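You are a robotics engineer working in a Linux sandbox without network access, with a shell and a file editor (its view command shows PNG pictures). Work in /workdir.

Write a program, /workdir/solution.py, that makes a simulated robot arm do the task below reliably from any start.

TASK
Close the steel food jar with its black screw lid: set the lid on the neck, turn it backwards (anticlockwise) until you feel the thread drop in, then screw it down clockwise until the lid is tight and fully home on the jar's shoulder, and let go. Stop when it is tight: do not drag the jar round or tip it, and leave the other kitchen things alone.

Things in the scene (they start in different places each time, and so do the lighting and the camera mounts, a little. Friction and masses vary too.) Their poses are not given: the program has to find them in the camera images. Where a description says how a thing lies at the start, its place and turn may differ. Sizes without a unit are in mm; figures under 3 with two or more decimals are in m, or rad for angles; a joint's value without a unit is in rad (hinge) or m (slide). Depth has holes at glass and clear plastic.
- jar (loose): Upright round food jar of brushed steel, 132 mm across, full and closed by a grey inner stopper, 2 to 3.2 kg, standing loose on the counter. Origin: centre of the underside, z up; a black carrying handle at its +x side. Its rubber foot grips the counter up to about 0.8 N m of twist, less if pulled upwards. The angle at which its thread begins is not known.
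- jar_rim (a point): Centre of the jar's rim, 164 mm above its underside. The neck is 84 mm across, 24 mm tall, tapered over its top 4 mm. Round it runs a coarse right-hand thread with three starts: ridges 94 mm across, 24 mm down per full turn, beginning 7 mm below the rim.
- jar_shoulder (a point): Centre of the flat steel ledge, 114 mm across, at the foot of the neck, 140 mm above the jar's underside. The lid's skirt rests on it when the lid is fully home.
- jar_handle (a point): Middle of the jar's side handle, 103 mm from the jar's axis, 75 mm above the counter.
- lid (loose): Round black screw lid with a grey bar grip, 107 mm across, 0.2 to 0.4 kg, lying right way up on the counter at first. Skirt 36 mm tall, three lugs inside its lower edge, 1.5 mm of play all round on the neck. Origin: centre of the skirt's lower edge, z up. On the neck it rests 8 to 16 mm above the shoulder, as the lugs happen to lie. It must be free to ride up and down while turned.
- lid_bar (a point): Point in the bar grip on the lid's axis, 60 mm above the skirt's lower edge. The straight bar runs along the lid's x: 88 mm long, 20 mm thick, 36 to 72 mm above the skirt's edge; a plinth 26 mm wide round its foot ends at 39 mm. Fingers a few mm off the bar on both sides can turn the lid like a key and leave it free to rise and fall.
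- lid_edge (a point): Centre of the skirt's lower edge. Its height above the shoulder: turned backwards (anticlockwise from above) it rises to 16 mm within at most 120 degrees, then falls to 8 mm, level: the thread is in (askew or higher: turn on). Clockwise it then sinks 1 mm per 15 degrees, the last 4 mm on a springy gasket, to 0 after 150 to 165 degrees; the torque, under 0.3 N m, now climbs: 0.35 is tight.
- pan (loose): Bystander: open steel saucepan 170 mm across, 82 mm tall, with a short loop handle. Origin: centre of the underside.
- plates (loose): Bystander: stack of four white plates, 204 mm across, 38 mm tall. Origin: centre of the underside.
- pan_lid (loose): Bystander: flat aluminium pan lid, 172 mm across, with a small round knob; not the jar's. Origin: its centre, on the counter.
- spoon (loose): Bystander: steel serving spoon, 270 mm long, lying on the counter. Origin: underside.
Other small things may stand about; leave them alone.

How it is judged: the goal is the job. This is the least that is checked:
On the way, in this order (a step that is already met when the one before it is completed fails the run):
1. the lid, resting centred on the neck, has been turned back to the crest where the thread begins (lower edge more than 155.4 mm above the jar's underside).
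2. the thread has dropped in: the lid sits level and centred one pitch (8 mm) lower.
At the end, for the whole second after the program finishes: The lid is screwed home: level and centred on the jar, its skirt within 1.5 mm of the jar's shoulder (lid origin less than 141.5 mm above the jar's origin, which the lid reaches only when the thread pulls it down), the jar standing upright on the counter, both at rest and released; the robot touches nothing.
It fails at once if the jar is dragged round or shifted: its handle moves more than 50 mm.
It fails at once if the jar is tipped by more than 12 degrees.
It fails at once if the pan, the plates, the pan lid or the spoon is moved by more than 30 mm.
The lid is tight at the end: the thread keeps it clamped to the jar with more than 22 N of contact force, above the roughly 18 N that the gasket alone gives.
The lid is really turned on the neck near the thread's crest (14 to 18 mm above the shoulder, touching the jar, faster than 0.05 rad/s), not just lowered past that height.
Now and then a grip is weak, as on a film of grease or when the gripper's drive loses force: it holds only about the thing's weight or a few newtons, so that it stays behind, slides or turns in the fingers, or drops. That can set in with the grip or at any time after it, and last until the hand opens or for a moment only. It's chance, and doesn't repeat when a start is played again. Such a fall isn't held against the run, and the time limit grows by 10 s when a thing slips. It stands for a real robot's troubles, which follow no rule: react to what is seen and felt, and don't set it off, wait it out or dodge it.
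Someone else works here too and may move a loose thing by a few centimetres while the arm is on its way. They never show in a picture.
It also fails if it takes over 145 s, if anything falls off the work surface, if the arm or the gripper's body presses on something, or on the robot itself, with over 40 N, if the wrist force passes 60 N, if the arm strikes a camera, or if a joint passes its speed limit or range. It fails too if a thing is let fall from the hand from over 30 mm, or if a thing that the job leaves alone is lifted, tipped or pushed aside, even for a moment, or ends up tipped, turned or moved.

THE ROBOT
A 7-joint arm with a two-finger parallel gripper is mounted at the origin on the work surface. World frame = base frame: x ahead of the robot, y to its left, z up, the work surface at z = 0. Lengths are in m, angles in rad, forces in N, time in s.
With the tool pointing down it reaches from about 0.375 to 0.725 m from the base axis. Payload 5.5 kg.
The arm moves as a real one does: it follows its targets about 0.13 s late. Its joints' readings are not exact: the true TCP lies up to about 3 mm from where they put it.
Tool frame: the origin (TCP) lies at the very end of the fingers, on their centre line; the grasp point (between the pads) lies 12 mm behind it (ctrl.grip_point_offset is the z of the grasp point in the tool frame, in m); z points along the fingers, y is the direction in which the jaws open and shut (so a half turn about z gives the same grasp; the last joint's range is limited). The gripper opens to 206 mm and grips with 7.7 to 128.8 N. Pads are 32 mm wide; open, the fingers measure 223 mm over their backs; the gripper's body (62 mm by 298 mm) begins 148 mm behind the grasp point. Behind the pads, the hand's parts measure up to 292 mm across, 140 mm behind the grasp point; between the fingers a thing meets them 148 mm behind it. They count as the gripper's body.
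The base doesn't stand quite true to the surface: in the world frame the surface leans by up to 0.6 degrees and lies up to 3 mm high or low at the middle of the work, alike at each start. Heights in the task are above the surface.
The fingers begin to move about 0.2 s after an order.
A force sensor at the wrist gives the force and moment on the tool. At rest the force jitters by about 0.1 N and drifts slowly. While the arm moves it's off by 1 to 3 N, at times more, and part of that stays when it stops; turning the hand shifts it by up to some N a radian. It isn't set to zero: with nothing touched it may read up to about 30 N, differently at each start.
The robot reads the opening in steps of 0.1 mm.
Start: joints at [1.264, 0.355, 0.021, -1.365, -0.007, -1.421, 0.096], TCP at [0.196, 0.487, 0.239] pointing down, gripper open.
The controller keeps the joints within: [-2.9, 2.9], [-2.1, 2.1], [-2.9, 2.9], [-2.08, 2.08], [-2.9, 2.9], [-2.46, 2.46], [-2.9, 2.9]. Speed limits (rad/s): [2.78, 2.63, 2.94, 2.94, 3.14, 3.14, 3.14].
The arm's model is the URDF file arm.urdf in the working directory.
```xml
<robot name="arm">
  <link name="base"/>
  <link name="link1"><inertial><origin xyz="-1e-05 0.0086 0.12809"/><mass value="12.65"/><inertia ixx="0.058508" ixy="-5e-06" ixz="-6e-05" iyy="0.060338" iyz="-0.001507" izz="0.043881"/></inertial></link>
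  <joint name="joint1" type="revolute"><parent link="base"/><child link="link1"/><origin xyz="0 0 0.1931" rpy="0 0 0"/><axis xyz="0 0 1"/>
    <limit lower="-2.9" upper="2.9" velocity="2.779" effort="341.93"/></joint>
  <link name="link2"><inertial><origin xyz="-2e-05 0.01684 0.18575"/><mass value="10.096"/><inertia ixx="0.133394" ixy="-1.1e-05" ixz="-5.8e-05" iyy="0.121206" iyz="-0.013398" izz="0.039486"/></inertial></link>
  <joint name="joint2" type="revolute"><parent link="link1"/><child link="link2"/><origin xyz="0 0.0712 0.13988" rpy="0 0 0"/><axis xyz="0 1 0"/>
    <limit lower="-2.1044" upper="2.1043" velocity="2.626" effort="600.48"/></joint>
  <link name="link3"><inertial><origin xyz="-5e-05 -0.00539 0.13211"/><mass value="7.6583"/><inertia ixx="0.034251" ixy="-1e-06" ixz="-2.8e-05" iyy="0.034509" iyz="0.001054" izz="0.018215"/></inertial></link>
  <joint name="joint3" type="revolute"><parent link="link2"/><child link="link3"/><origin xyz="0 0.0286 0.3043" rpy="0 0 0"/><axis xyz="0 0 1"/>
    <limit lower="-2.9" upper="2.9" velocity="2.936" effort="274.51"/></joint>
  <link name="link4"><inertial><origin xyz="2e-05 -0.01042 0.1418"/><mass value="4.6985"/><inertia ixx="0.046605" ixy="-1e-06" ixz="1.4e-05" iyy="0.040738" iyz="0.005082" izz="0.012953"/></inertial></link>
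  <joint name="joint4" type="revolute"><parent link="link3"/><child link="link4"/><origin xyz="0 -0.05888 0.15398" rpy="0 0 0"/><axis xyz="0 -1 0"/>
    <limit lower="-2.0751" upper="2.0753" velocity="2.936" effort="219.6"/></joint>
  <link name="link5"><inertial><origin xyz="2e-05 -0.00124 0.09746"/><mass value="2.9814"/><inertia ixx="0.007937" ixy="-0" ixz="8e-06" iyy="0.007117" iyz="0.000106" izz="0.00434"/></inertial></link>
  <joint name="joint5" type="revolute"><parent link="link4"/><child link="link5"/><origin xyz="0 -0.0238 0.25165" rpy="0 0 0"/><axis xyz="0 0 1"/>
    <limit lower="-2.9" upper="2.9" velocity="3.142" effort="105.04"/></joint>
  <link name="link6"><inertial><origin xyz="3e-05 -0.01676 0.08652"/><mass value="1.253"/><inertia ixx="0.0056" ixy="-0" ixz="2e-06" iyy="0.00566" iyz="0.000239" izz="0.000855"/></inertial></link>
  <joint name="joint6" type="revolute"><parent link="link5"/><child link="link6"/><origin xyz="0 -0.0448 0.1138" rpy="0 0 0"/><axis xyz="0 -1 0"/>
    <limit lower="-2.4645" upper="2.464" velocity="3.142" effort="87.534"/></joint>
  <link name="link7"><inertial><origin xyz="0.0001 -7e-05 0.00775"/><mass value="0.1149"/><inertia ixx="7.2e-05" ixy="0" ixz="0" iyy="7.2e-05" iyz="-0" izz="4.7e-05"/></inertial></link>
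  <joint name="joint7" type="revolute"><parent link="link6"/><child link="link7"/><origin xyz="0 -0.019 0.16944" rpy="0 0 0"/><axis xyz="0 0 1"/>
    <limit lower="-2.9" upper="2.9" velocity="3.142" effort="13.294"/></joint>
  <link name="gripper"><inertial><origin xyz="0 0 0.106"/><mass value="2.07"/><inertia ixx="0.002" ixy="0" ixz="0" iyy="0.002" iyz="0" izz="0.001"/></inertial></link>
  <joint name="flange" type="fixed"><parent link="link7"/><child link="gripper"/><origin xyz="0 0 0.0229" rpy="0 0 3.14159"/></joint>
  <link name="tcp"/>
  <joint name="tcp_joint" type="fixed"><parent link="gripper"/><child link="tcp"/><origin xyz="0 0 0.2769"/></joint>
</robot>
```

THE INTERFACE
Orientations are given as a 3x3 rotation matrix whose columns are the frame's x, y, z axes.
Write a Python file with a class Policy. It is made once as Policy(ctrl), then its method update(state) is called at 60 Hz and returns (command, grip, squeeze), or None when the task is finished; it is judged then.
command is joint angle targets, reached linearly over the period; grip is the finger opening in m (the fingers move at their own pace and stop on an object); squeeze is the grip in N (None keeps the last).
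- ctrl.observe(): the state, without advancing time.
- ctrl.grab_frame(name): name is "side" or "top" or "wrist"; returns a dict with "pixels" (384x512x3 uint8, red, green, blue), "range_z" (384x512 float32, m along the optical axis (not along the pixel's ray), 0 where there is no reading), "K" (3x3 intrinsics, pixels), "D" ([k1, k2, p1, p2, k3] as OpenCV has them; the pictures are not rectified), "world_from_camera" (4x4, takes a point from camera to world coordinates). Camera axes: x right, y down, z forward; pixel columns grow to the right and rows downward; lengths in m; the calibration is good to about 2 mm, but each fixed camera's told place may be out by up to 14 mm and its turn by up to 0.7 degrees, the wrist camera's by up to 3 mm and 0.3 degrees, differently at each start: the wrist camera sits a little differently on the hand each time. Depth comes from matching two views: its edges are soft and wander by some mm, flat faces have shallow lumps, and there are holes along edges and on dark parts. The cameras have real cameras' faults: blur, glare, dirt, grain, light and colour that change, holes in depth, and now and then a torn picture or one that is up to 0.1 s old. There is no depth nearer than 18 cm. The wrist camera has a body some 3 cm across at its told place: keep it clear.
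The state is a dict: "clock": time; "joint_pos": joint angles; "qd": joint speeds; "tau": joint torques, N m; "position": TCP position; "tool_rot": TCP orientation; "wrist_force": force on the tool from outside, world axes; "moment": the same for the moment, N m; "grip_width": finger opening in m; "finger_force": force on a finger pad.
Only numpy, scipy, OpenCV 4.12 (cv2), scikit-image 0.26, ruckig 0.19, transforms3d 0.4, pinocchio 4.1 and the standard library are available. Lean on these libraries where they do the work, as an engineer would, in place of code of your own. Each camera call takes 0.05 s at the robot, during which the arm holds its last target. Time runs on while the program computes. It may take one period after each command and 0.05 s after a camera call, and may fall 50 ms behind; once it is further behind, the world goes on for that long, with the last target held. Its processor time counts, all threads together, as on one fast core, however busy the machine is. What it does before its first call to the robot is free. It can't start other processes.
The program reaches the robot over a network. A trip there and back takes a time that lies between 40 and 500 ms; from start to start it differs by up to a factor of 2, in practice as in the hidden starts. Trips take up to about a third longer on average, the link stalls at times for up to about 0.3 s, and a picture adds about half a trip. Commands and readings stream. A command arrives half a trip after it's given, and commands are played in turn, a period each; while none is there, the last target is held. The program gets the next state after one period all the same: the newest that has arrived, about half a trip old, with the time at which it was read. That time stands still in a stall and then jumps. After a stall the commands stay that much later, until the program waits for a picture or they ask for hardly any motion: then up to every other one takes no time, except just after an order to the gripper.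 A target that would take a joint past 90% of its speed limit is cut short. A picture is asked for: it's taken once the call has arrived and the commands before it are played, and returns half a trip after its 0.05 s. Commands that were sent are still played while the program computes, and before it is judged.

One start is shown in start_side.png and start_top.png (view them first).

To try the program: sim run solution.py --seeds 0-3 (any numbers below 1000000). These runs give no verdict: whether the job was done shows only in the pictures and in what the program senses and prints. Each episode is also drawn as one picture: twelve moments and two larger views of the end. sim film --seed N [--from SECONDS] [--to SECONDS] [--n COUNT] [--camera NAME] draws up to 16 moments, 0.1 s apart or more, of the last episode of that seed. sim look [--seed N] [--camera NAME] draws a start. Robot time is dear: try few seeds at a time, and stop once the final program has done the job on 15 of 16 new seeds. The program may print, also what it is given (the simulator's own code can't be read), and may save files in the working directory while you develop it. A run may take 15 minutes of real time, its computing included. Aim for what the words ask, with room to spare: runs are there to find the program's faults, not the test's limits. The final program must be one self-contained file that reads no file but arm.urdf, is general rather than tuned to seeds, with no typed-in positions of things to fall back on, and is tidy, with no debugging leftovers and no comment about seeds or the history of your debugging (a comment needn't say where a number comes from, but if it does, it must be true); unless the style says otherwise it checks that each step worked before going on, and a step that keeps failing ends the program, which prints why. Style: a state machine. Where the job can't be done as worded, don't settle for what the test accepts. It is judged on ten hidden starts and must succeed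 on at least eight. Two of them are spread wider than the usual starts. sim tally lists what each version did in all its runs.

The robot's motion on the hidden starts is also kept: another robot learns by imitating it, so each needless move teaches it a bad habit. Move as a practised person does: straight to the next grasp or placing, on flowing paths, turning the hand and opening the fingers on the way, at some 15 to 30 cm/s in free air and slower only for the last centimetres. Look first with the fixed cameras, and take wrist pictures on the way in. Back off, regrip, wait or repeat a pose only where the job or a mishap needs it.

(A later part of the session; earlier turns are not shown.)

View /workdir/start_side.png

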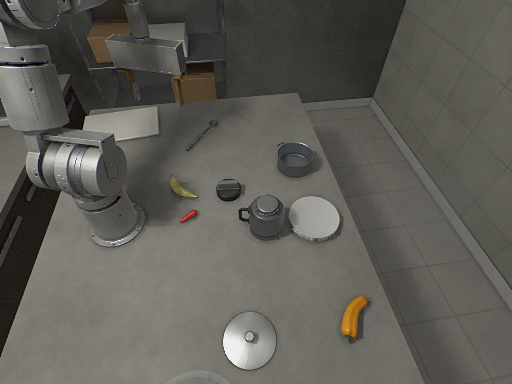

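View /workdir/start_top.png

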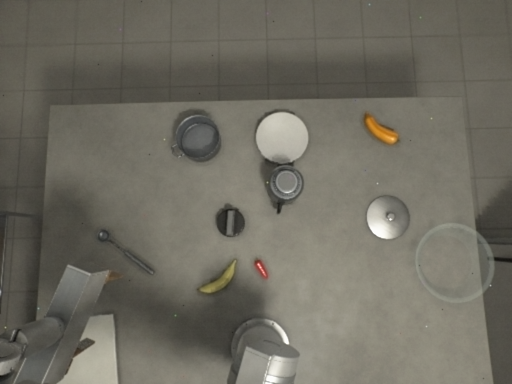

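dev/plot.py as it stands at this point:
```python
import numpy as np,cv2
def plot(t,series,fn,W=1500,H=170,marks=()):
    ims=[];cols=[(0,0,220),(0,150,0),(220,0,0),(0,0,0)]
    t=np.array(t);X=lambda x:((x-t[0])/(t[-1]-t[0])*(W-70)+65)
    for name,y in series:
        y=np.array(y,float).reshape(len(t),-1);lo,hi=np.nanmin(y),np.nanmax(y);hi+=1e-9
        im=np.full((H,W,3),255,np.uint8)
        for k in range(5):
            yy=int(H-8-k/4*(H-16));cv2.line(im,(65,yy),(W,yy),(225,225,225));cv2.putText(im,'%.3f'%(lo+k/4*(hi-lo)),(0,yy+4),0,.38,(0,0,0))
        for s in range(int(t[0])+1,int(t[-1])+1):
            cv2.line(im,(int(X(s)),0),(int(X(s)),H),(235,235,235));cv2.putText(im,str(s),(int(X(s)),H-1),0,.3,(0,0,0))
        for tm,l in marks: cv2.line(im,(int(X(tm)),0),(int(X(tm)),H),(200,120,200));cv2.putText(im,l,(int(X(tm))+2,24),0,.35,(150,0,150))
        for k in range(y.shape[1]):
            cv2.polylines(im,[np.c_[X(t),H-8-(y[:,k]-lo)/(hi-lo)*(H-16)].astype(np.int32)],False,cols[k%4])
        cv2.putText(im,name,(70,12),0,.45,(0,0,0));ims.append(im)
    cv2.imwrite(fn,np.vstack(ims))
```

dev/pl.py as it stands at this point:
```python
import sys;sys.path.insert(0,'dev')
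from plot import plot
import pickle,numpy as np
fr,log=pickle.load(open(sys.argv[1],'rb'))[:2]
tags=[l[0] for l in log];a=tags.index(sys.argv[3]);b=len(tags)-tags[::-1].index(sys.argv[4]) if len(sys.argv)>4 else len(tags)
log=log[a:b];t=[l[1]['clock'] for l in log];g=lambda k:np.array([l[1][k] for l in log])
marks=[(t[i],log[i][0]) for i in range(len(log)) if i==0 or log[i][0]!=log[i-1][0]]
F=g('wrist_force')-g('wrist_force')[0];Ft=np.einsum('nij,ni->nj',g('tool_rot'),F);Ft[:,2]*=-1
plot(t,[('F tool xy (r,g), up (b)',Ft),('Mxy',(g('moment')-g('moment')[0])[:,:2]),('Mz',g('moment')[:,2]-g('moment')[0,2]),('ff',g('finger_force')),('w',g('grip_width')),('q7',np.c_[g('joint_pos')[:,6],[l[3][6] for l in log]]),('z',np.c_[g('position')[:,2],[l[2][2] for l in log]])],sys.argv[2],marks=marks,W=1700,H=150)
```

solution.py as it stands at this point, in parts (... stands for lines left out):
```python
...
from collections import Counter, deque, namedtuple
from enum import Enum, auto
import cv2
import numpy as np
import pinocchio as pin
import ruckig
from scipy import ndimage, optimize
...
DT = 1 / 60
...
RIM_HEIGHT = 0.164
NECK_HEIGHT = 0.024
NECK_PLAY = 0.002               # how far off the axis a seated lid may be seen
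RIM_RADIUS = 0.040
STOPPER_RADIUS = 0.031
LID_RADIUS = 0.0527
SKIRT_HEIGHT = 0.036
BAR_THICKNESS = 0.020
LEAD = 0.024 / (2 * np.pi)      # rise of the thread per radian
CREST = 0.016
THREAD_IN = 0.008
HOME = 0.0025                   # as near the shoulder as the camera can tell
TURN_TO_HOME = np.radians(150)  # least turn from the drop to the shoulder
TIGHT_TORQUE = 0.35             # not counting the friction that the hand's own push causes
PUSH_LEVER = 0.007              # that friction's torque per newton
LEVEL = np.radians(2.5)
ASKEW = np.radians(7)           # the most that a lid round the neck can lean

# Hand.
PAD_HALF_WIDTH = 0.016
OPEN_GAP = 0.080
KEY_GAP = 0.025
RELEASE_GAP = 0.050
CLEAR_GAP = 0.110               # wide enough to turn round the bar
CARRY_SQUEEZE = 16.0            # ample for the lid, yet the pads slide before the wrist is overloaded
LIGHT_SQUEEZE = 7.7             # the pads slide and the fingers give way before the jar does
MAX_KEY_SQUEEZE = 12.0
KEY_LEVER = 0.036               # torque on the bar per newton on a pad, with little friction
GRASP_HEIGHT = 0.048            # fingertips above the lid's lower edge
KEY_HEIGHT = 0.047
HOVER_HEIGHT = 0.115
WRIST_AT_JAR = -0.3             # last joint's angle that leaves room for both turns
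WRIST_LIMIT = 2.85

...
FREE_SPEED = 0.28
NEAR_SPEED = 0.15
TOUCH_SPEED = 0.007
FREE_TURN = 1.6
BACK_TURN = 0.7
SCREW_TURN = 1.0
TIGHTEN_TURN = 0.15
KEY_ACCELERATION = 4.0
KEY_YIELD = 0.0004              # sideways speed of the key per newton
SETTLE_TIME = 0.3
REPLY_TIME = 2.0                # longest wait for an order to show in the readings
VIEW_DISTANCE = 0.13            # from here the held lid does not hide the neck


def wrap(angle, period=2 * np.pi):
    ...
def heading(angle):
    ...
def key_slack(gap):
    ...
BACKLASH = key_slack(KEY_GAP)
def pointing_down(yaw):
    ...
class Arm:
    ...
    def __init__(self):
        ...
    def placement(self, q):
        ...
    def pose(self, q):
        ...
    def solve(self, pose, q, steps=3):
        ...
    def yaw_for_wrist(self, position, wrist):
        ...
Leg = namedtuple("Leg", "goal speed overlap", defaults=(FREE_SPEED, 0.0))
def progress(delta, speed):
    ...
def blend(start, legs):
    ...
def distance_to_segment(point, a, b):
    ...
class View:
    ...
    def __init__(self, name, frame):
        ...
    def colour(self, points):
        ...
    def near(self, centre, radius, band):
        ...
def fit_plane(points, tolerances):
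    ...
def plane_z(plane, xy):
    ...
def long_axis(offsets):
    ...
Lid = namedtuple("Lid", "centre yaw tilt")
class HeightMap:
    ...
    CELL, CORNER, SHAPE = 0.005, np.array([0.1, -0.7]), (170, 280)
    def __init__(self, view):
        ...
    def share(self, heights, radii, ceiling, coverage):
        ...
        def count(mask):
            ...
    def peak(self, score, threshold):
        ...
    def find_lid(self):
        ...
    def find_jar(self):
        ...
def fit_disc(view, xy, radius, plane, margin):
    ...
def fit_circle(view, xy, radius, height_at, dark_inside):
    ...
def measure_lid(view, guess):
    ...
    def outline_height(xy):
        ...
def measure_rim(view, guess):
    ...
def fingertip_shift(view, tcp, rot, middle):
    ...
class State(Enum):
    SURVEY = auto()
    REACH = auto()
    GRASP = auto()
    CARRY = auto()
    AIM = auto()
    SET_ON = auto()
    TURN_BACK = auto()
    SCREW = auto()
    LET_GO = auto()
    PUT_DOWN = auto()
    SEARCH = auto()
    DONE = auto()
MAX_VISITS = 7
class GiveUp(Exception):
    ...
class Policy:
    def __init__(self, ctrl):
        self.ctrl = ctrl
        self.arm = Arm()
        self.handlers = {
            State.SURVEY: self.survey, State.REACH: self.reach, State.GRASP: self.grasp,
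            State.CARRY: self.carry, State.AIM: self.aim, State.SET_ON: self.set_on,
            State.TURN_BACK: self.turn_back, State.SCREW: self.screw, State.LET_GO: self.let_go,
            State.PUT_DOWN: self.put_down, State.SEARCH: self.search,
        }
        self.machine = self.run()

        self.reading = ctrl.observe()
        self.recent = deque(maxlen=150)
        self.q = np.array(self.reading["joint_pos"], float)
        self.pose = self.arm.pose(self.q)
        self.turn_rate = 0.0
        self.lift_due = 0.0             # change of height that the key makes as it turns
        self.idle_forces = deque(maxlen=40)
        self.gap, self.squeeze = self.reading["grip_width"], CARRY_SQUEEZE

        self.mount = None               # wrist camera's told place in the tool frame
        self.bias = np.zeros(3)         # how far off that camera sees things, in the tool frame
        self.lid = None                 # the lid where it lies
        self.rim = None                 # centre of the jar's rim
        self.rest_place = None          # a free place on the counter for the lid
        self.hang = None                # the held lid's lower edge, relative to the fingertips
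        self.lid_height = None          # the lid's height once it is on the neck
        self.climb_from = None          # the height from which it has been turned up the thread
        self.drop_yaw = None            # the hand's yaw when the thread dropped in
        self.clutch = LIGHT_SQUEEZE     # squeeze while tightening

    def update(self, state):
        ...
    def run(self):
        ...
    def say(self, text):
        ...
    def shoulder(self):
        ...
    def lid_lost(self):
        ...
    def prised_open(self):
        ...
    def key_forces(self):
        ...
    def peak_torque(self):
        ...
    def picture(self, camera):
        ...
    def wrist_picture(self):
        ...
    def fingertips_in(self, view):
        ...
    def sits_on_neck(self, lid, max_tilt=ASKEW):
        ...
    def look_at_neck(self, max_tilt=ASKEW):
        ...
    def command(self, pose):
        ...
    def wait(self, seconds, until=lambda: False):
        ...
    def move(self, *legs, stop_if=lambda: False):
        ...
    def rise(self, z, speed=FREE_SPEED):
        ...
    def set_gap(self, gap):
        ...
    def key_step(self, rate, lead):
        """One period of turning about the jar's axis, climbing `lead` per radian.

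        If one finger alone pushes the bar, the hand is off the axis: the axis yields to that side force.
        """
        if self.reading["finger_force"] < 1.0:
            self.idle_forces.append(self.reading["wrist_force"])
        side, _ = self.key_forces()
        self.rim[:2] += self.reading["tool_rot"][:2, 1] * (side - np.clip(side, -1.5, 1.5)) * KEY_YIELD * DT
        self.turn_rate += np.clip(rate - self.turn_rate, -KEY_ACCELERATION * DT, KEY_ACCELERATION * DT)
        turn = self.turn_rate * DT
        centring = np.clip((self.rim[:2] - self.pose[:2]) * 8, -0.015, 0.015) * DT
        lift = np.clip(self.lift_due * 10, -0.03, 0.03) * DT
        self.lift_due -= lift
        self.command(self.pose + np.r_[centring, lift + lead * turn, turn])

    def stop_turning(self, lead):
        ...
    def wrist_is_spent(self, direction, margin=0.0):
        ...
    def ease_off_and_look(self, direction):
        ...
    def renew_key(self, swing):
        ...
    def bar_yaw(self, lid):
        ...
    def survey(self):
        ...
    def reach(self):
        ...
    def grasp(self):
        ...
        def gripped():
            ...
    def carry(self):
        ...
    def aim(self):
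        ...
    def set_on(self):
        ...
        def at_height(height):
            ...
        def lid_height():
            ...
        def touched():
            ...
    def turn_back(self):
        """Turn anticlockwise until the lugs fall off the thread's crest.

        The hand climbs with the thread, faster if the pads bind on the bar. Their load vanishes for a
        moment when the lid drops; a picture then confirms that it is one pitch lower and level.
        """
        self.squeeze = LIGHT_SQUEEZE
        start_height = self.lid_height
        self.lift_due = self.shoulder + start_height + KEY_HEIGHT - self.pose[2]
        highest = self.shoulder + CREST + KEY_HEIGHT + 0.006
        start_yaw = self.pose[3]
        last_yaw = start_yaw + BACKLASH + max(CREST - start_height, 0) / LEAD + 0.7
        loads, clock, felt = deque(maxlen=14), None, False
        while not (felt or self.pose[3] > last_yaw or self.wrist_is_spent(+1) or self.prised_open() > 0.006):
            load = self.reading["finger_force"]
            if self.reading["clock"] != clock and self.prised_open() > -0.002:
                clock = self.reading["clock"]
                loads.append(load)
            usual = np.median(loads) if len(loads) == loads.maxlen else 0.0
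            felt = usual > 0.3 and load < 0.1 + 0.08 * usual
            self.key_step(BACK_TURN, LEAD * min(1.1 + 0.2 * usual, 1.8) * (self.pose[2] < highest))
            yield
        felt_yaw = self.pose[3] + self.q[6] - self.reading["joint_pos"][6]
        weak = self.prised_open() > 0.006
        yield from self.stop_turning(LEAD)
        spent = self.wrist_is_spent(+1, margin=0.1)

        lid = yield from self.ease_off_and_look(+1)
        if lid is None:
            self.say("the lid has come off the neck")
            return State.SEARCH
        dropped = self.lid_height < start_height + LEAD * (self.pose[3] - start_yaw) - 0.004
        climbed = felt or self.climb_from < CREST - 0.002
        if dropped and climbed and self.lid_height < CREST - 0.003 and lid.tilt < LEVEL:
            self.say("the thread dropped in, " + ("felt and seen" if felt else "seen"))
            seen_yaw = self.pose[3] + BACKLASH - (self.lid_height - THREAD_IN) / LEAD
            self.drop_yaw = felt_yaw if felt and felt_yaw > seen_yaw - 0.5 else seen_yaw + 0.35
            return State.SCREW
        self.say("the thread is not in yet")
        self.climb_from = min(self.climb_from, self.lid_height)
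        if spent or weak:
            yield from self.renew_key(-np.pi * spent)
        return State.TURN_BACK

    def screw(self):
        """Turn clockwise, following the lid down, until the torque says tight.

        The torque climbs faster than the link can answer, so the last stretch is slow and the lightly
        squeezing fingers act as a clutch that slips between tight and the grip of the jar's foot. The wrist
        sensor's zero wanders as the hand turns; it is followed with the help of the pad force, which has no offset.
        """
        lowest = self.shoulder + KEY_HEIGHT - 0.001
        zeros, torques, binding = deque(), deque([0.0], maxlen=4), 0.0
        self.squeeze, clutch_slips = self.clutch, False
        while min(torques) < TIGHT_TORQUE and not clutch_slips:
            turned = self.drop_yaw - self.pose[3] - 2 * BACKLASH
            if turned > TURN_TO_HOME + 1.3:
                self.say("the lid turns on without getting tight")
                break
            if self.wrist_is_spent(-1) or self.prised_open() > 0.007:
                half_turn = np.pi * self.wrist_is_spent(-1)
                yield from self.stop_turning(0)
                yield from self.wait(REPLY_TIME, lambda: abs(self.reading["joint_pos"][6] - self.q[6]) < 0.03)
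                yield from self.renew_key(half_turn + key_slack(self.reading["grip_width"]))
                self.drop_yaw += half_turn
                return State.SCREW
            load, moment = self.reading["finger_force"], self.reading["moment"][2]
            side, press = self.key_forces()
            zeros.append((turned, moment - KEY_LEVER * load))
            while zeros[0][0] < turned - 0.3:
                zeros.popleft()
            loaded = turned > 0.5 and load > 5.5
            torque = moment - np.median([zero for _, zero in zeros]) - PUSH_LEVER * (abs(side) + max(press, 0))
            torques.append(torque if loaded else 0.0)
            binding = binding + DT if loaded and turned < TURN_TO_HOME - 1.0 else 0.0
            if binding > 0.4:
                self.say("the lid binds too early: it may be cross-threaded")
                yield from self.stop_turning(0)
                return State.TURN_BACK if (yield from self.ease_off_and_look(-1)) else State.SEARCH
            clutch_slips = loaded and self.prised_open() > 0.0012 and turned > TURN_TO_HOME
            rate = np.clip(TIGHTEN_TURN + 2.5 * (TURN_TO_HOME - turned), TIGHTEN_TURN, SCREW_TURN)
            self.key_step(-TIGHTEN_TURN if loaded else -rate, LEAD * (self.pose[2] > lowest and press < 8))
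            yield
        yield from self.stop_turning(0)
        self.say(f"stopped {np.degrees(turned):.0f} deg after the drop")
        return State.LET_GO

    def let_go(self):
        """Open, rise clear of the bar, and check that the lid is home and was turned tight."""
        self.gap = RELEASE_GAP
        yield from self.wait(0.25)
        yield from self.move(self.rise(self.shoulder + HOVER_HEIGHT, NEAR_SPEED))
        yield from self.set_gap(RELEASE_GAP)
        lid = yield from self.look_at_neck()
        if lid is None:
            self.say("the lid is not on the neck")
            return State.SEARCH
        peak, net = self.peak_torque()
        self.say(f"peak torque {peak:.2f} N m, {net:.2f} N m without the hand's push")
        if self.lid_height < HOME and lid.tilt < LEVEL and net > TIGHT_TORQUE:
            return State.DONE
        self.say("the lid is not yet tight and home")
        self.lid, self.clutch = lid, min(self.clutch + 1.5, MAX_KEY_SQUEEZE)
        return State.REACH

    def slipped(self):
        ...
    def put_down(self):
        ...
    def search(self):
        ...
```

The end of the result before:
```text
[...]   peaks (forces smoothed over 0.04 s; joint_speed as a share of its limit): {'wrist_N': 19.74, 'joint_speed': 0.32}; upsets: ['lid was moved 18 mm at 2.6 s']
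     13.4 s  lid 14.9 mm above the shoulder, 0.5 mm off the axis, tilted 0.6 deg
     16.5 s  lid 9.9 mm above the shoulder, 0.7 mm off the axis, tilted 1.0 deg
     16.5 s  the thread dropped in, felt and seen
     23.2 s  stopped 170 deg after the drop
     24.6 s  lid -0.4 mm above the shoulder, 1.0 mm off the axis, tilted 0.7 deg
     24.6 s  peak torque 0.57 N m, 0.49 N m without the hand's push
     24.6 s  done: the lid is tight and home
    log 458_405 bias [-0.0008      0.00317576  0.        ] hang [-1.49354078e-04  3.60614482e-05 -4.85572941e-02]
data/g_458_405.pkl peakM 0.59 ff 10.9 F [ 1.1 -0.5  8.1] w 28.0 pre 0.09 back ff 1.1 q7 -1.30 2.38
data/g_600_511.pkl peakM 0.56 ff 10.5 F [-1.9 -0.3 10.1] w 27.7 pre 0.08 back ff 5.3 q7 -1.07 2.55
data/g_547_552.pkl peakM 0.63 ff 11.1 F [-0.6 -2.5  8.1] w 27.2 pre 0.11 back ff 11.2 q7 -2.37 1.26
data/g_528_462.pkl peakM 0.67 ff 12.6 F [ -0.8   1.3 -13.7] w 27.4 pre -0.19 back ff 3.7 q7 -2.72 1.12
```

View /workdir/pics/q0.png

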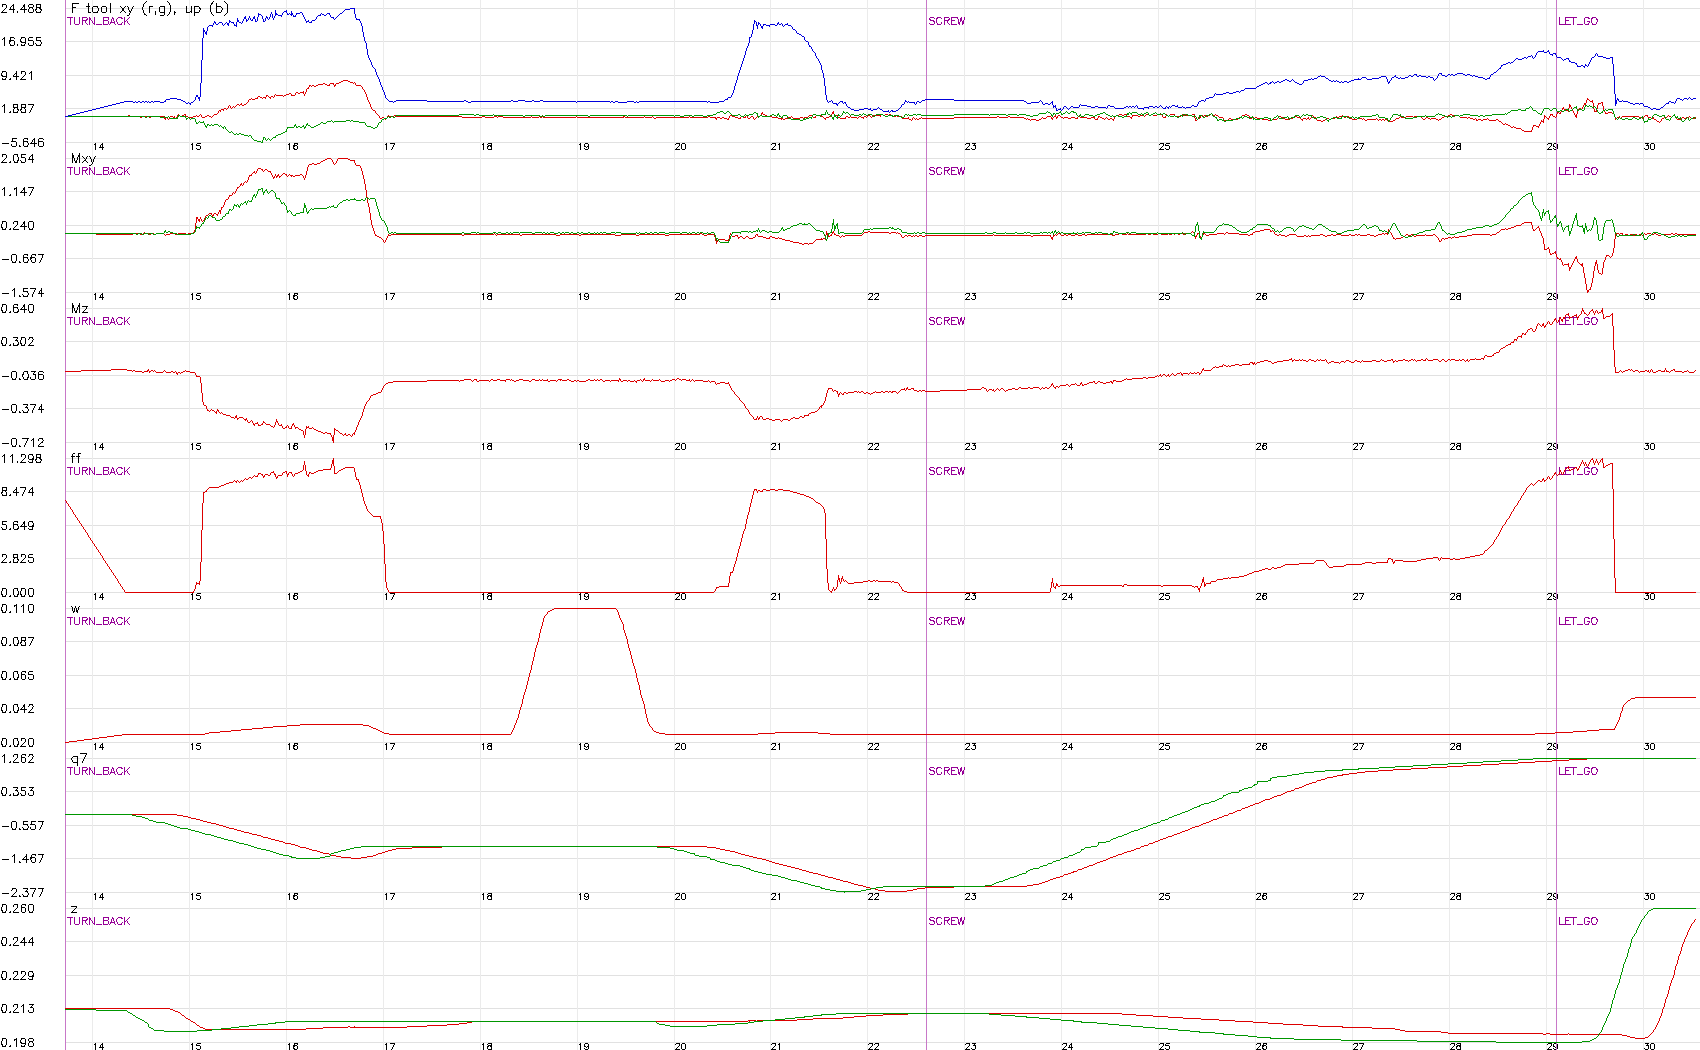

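```bash
cd /workdir; cat > dev/pl4.py <<'E'
import sys;sys.path.insert(0,'dev')
from plot import plot
import pickle,numpy as np
fr,log=pickle.load(open(sys.argv[1],'rb'))[:2]
tags=[l[0] for l in log];a=tags.index('TURN_BACK')+3
log=log[a:];t=[l[1]['clock'] for l in log];g=lambda k:np.array([l[1][k] for l in log])
marks=[(t[i],log[i][0]) for i in range(len(log)) if i==0 or log[i][0]!=log[i-1][0]]
F=g('wrist_force')-g('wrist_force')[5];Ft=np.einsum('nij,ni->nj',g('tool_rot'),F);Ft[:,2]*=-1;P=np.array([l[2] for l in log])
plot(t,[('F tool xy (r,g), up (b)',Ft),('Mz',g('moment')[:,2]),('ff',g('finger_force')),('w',np.minimum(g('grip_width'),.03)),('q7',g('joint_pos')[:,6]),('x',np.c_[g('position')[:,0],P[:,0]]),('y',np.c_[g('position')[:,1],P[:,1]]),('z',np.minimum(np.c_[g('position')[:,2],P[:,2]],.22))],sys.argv[2],marks=marks,W=1700,H=150)
E
python dev/pl4.py data/g_528_462.pkl pics/a.png; sed -i "s/^for f in \['data.*/for f in ['data\/g_528_462.pkl']:/" dev/t10.py; python dev/t10.py | head -12
```

View /workdir/pics/a.png

```text
528_462 AIM rough [0.6 1.4] fine [-0.5  2. ] sup 0.50 tilt 0.4 world [491.7 -48.3 182.9]
528_462 SET_ON rough [0.7 1.2] fine [0.1 2.1] sup 0.54 tilt 1.1 world [ 530.  -168.7  153.8]
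528_462 TURN_BACK rough [-1.4  0. ] fine [-2.9  0.4] sup 0.50 tilt 0.6 world [ 533.2 -168.8  154.5]
528_462 LET_GO rough [-1.6 -1. ] fine [-1.6 -0.1] sup 0.51 tilt 0.8 world [ 529.  -166.6  144.2]
528_462 LET_GO rough [-2.2  0.5] fine [-2.1  1.5] sup 0.51 tilt 0.6 world [ 528.1 -167.5  144.1]
data/g_458_405.pkl
   -1.3 [ 0.1  0.2 -0.3  0.5 -0.8]
   -1.0 [-0.1  0.2 -0.4  0.4 -0.6]
   -0.3 [-0.   0.2 -0.1  0.   0. ]
   0.3 [-0.3  0.5 -0.7  0.2  0.7]
   0.7 [-0.2  0.6  0.7  0.5  1. ]
   2.4 [-0.4  0.8 -0.8  2.   0.8]
```

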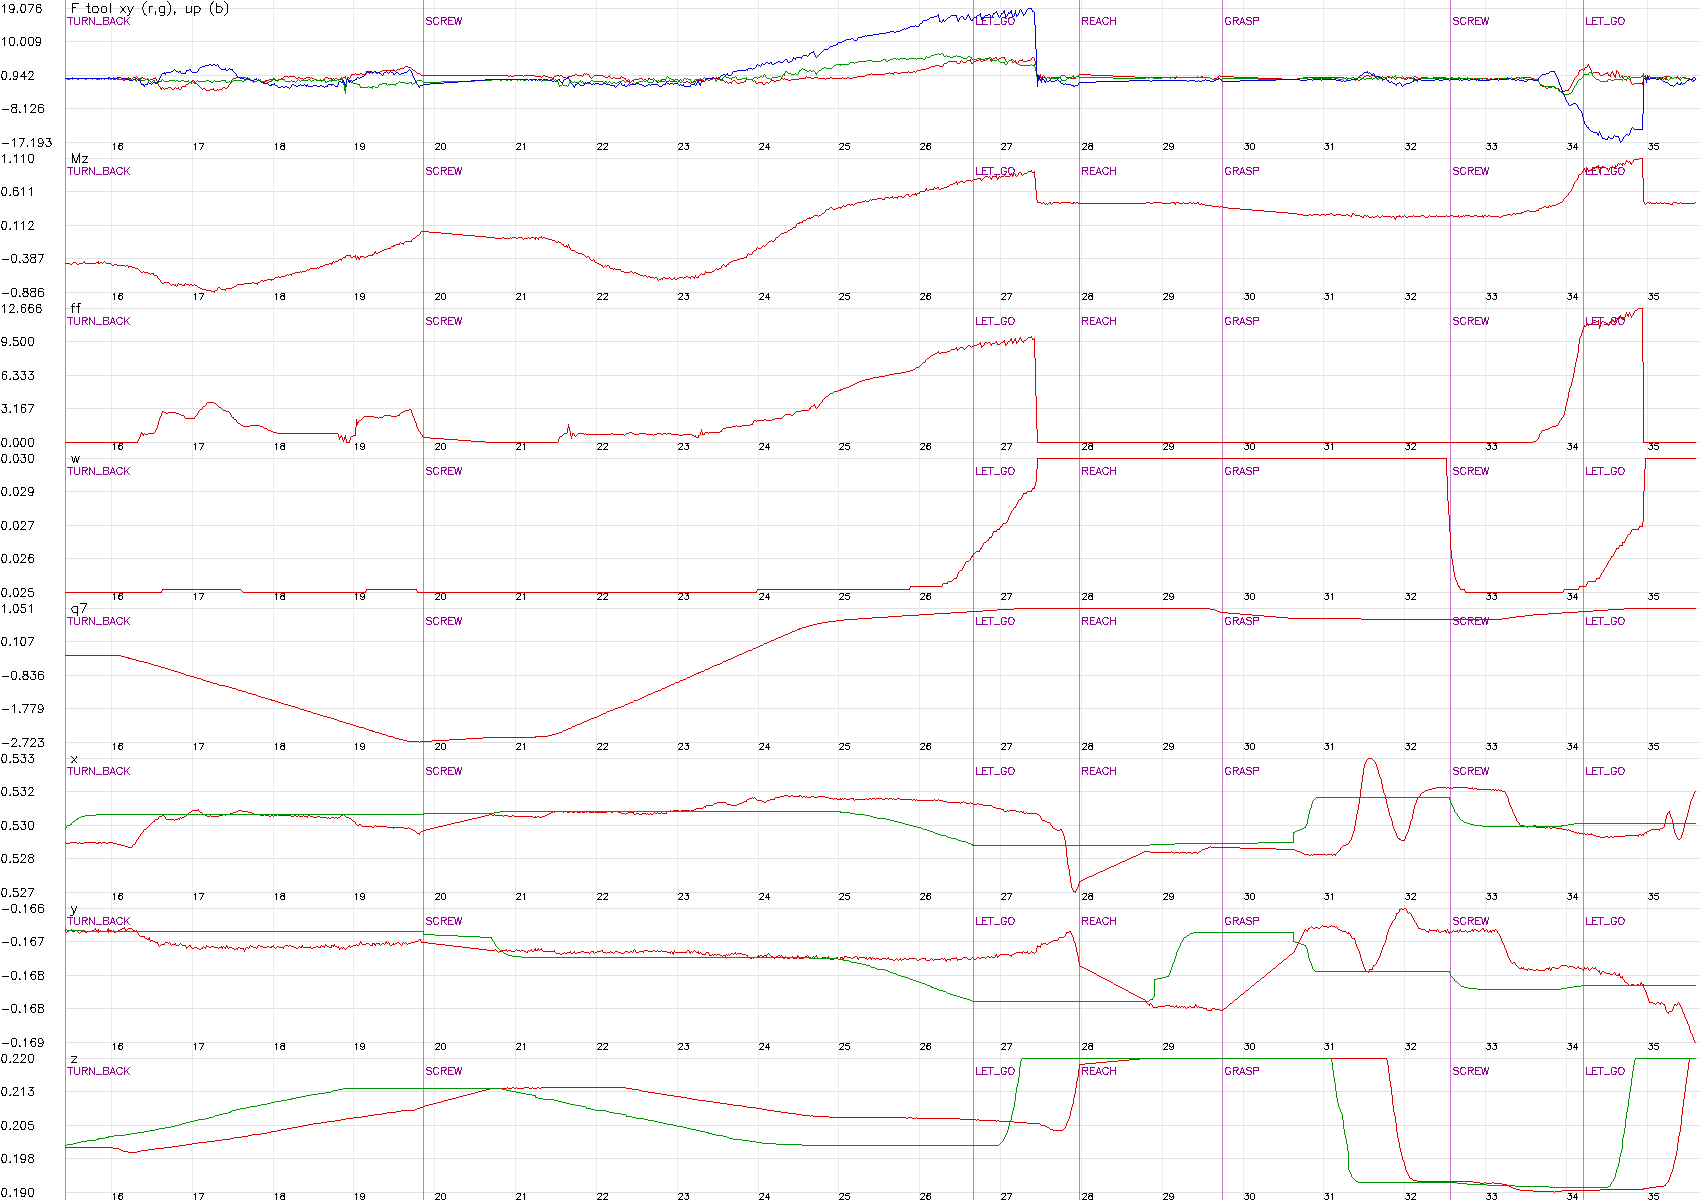

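```bash
cd /workdir; python - <<'E'
s=open('solution.py').read()
def rep(a,b,n=1):
    global s
    assert s.count(a)==n,a
    s=s.replace(a,b)
rep('''        self.lift_due = self.shoulder + start_height + KEY_HEIGHT - self.pose[2]
''','''        key_z = self.shoulder + start_height + KEY_HEIGHT
        if self.pose[2] > key_z + 0.002:
            yield from self.move(Leg(np.r_[self.rim[:2], key_z - 0.003, self.pose[3]], 0.05))
        self.lift_due = max(key_z - self.pose[2], 0.0)
''')
open('solution.py','w').write(s)
E
cat > dev/unscrew.py <<'E'
_U=Policy
class Policy(_U):
    def let_go(s):
        yield from super().let_go()
        yield from s.wait(1.0)
        s.say('UNSCREW')
        yield from s.move(Leg(np.r_[s.rim[:2],s.shoulder+.046,s.pose[3]+.27],.1))
        yield from s.move(Leg(s.pose+[0,0,.003,0],.1))
        s.squeeze=15
        yield from s.set_gap(KEY_GAP)
        y=s.pose[3]
        while s.pose[3]<y+.55:
            s.key_step(.08,LEAD); yield
        yield from s.stop_turning(0)
        s.gap=.05
        yield from s.wait(1.5)
        return State.DONE
E
rm data/g_*; cat solution.py dev/tail.py dev/unscrew.py > dev/x5.py; sim run dev/x5.py --seeds 101-103 | grep -E "lid|peak|log|stopp|thread"; cat > dev/pl5.py <<'E'
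import sys;sys.path.insert(0,'dev')
from plot import plot
import pickle,numpy as np,glob,cv2
ims=[]
for f in sorted(glob.glob('data/g_*')):
    fr,log=pickle.load(open(f,'rb'))[:2]
    tags=[l[0] for l in log];a=tags.index('LET_GO')-150
    log=log[a:];t=[l[1]['clock'] for l in log];g=lambda k:np.array([l[1][k] for l in log])
    marks=[(t[i],log[i][0]) for i in range(len(log)) if i==0 or log[i][0]!=log[i-1][0]]
    F=g('wrist_force')-g('wrist_force')[-1];Ft=np.einsum('nij,ni->nj',g('tool_rot'),F);Ft[:,2]*=-1;k=tags.index('UNSCREW')-a+150
    plot(t,[(f+' F',Ft),('Mz (r), 0.04ff (g)',np.c_[g('moment')[:,2]-g('moment')[k:k+20,2].mean(),.04*g('finger_force')])],'pics/t.png',marks=marks,W=1700,H=210);ims.append(cv2.imread('pics/t.png'))
cv2.imwrite('pics/a.png',np.vstack(ims))
E
python dev/pl5.py
```

View /workdir/pics/a.png

```text
  peaks (forces smoothed over 0.04 s; joint_speed as a share of its limit): {'wrist_N': 19.96, 'joint_speed': 0.43}
      7.6 s  the lid slipped out of the hand
     20.8 s  lid 9.2 mm above the shoulder, 0.5 mm off the axis, tilted 1.0 deg
     26.1 s  lid 9.7 mm above the shoulder, 1.3 mm off the axis, tilted 0.6 deg
     26.1 s  the thread dropped in, felt and seen
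     31.1 s  stopped 153 deg after the drop
     32.6 s  lid 0.3 mm above the shoulder, 1.2 mm off the axis, tilted 0.7 deg
     32.6 s  peak torque 0.34 N m, 0.14 N m without the hand's push
     32.6 s  the lid is not yet tight and home
     45.1 s  done: the lid is tight and home
    log 528_462 bias [-0.0016      0.00179878  0.        ] hang [ 0.00150367  0.00010354 -0.0482005 ]
  peaks (forces smoothed over 0.04 s; joint_speed as a share of its limit): {'wrist_N': 18.81, 'joint_speed': 0.32}; upsets: ['lid was moved 26 mm at 3.8 s']
     14.4 s  lid 14.6 mm above the shoulder, 0.0 mm off the axis, tilted 0.7 deg
     17.4 s  lid 8.9 mm above the shoulder, 1.6 mm off the axis, tilted 0.8 deg
     17.4 s  the thread dropped in, felt and seen
     23.8 s  stopped 167 deg after the drop
     25.2 s  lid -0.9 mm above the shoulder, 1.2 mm off the axis, tilted 0.4 deg
     25.2 s  peak torque 0.57 N m, 0.49 N m without the hand's push
     37.5 s  done: the lid is tight and home
    log 600_511 bias [0.002      0.00164588 0.        ] hang [-0.0024259  -0.0018626  -0.04895042]
  peaks (forces smoothed over 0.04 s; joint_speed as a share of its limit): {'wrist_N': 20.48, 'joint_speed': 0.32}; upsets: ['lid was moved 18 mm at 2.6 s']
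     13.4 s  lid 14.9 mm above the shoulder, 0.5 mm off the axis, tilted 0.7 deg
     16.4 s  lid 9.8 mm above the shoulder, 1.0 mm off the axis, tilted 0.8 deg
     16.4 s  the thread dropped in, felt and seen
     22.8 s  stopped 167 deg after the drop
     24.2 s  lid -0.5 mm above the shoulder, 1.1 mm off the axis, tilted 0.7 deg
     24.2 s  peak torque 0.59 N m, 0.53 N m without the hand's push
     36.5 s  done: the lid is tight and home
    log 458_405 bias [-0.0008      0.00323086  0.        ] hang [-2.33915998e-04  5.64788707e-05 -4.85240918e-02]
```

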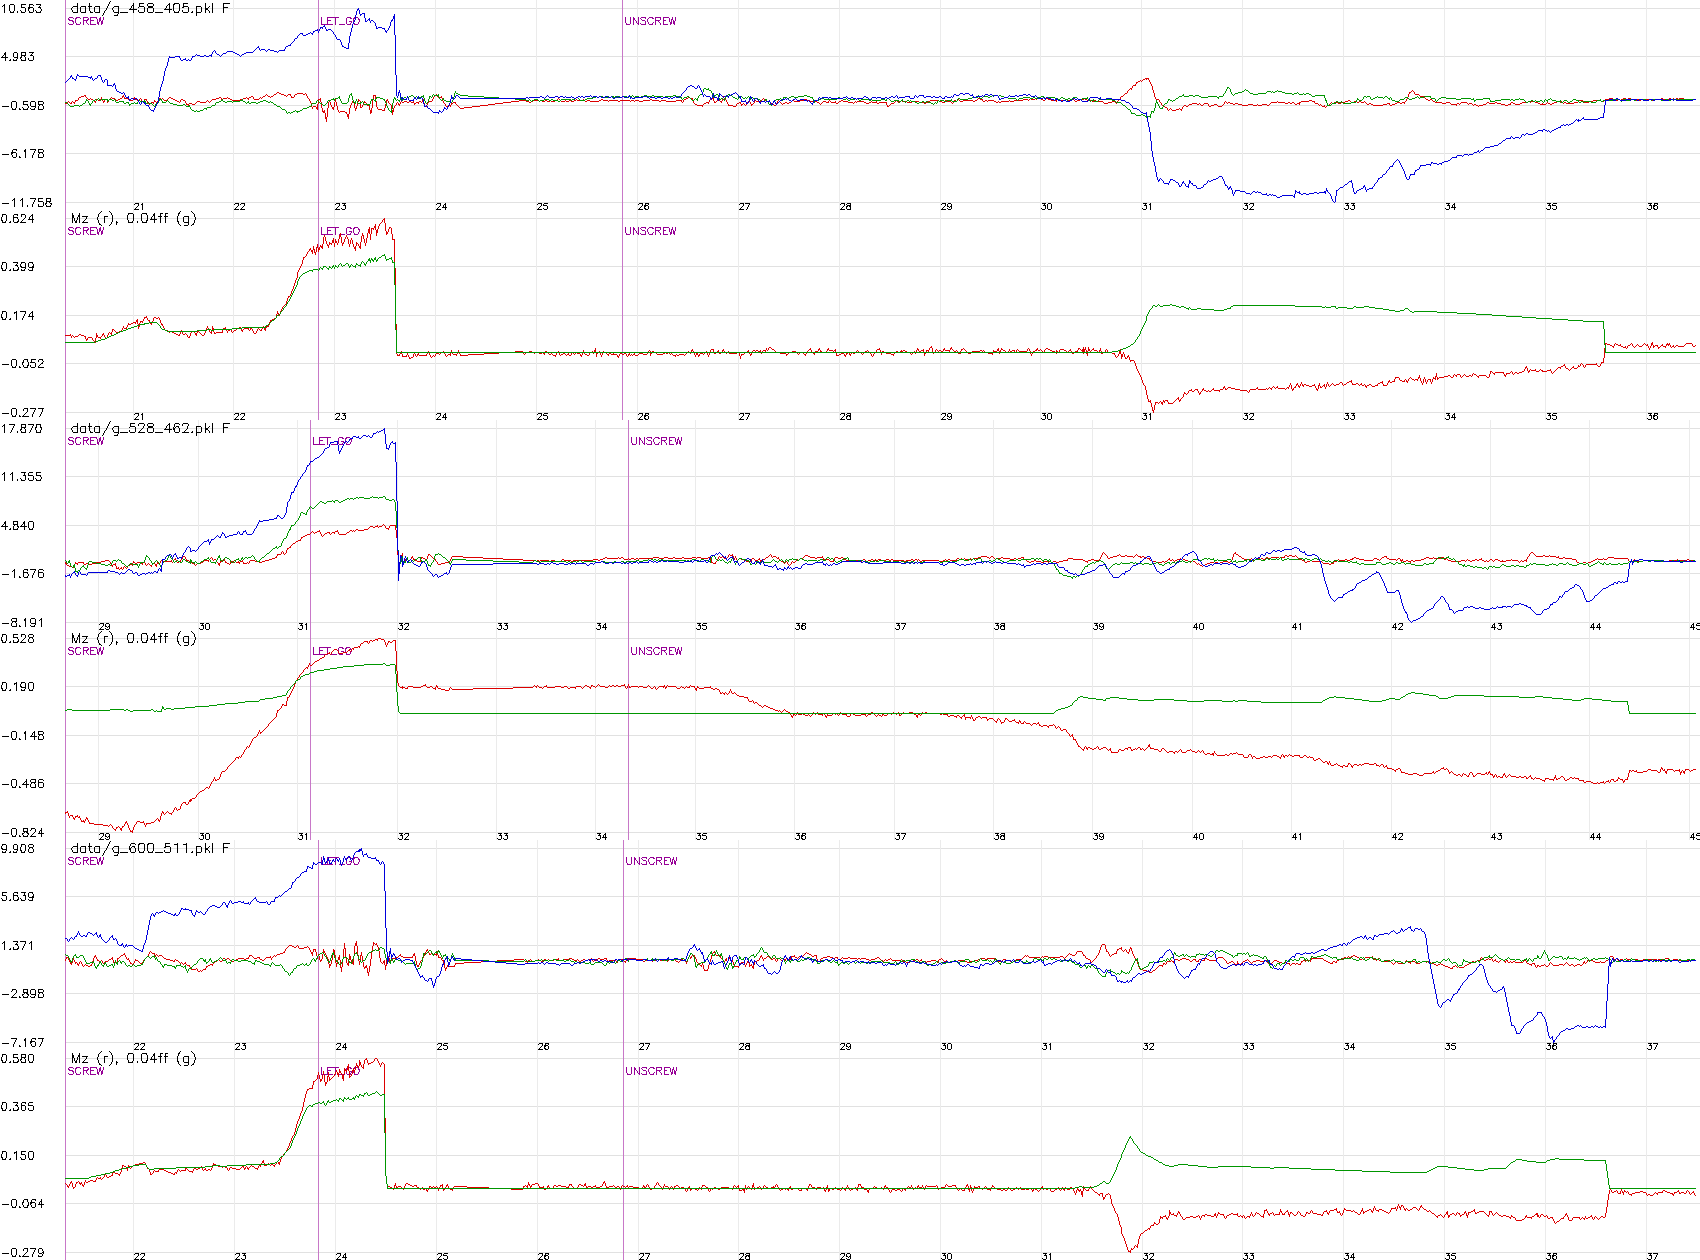

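```bash
cd /workdir; python - <<'E'
s=open('solution.py').read()
def rep(a,b,n=1):
    global s
    assert s.count(a)==n,a
    s=s.replace(a,b)
rep("TIGHT_TORQUE = 0.35 ","TIGHT_TORQUE = 0.38 ")
rep("PUSH_LEVER = 0.007","PUSH_LEVER = 0.012")
rep("MAX_KEY_SQUEEZE = 12.0\n","CLUTCH_SQUEEZE = 9.5            # the fingers give way well above tight, but before the jar's foot does\nMAX_CLUTCH_SQUEEZE = 12.0\n")
rep("LIGHT_SQUEEZE = 7.7             # the pads slide and the fingers give way before the jar does","LIGHT_SQUEEZE = 7.7             # the pads slide on the bar before they press hard")
rep("min(self.clutch + 1.5, MAX_KEY_SQUEEZE)","min(self.clutch + 0.7, MAX_CLUTCH_SQUEEZE)")
rep("self.clutch = LIGHT_SQUEEZE     #","self.clutch = CLUTCH_SQUEEZE    #")
rep("KEY_YIELD = 0.0004              # sideways speed of the key per newton","KEY_YIELD = 0.001               # speed at which the key yields, per newton")
rep('''        self.rim[:2] += self.reading["tool_rot"][:2, 1] * (side - np.clip(side, -1.5, 1.5)) * KEY_YIELD * DT
''','''        excess = np.clip(side, -3.5, 3.5) - np.clip(side, -1.0, 1.0)
        self.rim[:2] += self.reading["tool_rot"][:2, 1] * excess * KEY_YIELD * DT
''')
rep('''            zeros.append((turned, moment - KEY_LEVER * load))
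            while zeros[0][0] < turned - 0.3:
''','''            zeros.append((self.reading["joint_pos"][6], moment - KEY_LEVER * load))
            while zeros[0][0] < zeros[-1][0] - 0.25:
''')
rep("clutch_slips = loaded and self.prised_open() > 0.0012 and turned > TURN_TO_HOME\n",
"""clutch_slips = loaded and turned > TURN_TO_HOME and self.prised_open() > (0.001 if abs(side) < 3 else 0.003)
            if press < -3 and self.pose[2] > lowest - 0.003:
                self.lift_due += (press + 3) * KEY_YIELD * DT
""")
open('solution.py','w').write(s)
E
sed -i "s/s.key_step(.08,LEAD); yield/s.key_step(.08,LEAD*(s.pose[3]>y+.3)); yield/; s/s.shoulder+.046/s.shoulder+.053/; s/\[0,0,.003,0\]/[0,0,-.003,0]/" dev/unscrew.py
rm data/g_*; cat solution.py dev/tail.py dev/unscrew.py > dev/x5.py; sim run dev/x5.py --seeds 101-103 | grep -E "lid|peak|log|stopp|thread"; python dev/pl5.py
```

View /workdir/pics/a.png

```text
  peaks (forces smoothed over 0.04 s; joint_speed as a share of its limit): {'wrist_N': 22.73, 'joint_speed': 0.43}
     14.7 s  lid 9.1 mm above the shoulder, 0.9 mm off the axis, tilted 1.3 deg
     19.9 s  lid 9.9 mm above the shoulder, 1.5 mm off the axis, tilted 0.6 deg
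     19.9 s  the thread dropped in, felt and seen
     26.7 s  stopped 167 deg after the drop
     28.0 s  lid -0.4 mm above the shoulder, 4.7 mm off the axis, tilted 0.8 deg
     28.0 s  peak torque 0.61 N m, 0.31 N m without the hand's push
     28.0 s  the lid is not yet tight and home
     40.6 s  done: the lid is tight and home
    log 528_462 bias [-0.0014      0.00171368  0.        ] hang [ 1.35714802e-03  9.34531460e-05 -4.84829771e-02]
  peaks (forces smoothed over 0.04 s; joint_speed as a share of its limit): {'wrist_N': 19.05, 'joint_speed': 0.32}; upsets: ['lid was moved 26 mm at 3.8 s']
     14.5 s  lid 14.5 mm above the shoulder, 0.0 mm off the axis, tilted 0.9 deg
     17.4 s  lid 8.9 mm above the shoulder, 1.7 mm off the axis, tilted 0.8 deg
     17.4 s  the thread dropped in, felt and seen
     23.9 s  stopped 168 deg after the drop
     25.4 s  lid -1.0 mm above the shoulder, 1.1 mm off the axis, tilted 0.3 deg
     25.4 s  peak torque 0.69 N m, 0.55 N m without the hand's push
     37.5 s  done: the lid is tight and home
    log 600_511 bias [0.002      0.00165332 0.        ] hang [-0.00233372 -0.00179182 -0.04903377]
  peaks (forces smoothed over 0.04 s; joint_speed as a share of its limit): {'wrist_N': 20.86, 'joint_speed': 0.32}; upsets: ['lid was moved 18 mm at 2.6 s']
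     13.3 s  lid 14.9 mm above the shoulder, 0.5 mm off the axis, tilted 0.6 deg
     16.3 s  lid 9.8 mm above the shoulder, 1.1 mm off the axis, tilted 0.9 deg
     16.3 s  the thread dropped in, felt and seen
     22.7 s  stopped 167 deg after the drop
     24.1 s  lid -0.4 mm above the shoulder, 1.0 mm off the axis, tilted 0.7 deg
     24.1 s  peak torque 0.68 N m, 0.54 N m without the hand's push
     36.2 s  done: the lid is tight and home
    log 458_405 bias [-0.0008      0.00317154  0.        ] hang [-3.81695472e-04  9.21601317e-05 -4.84563356e-02]
```

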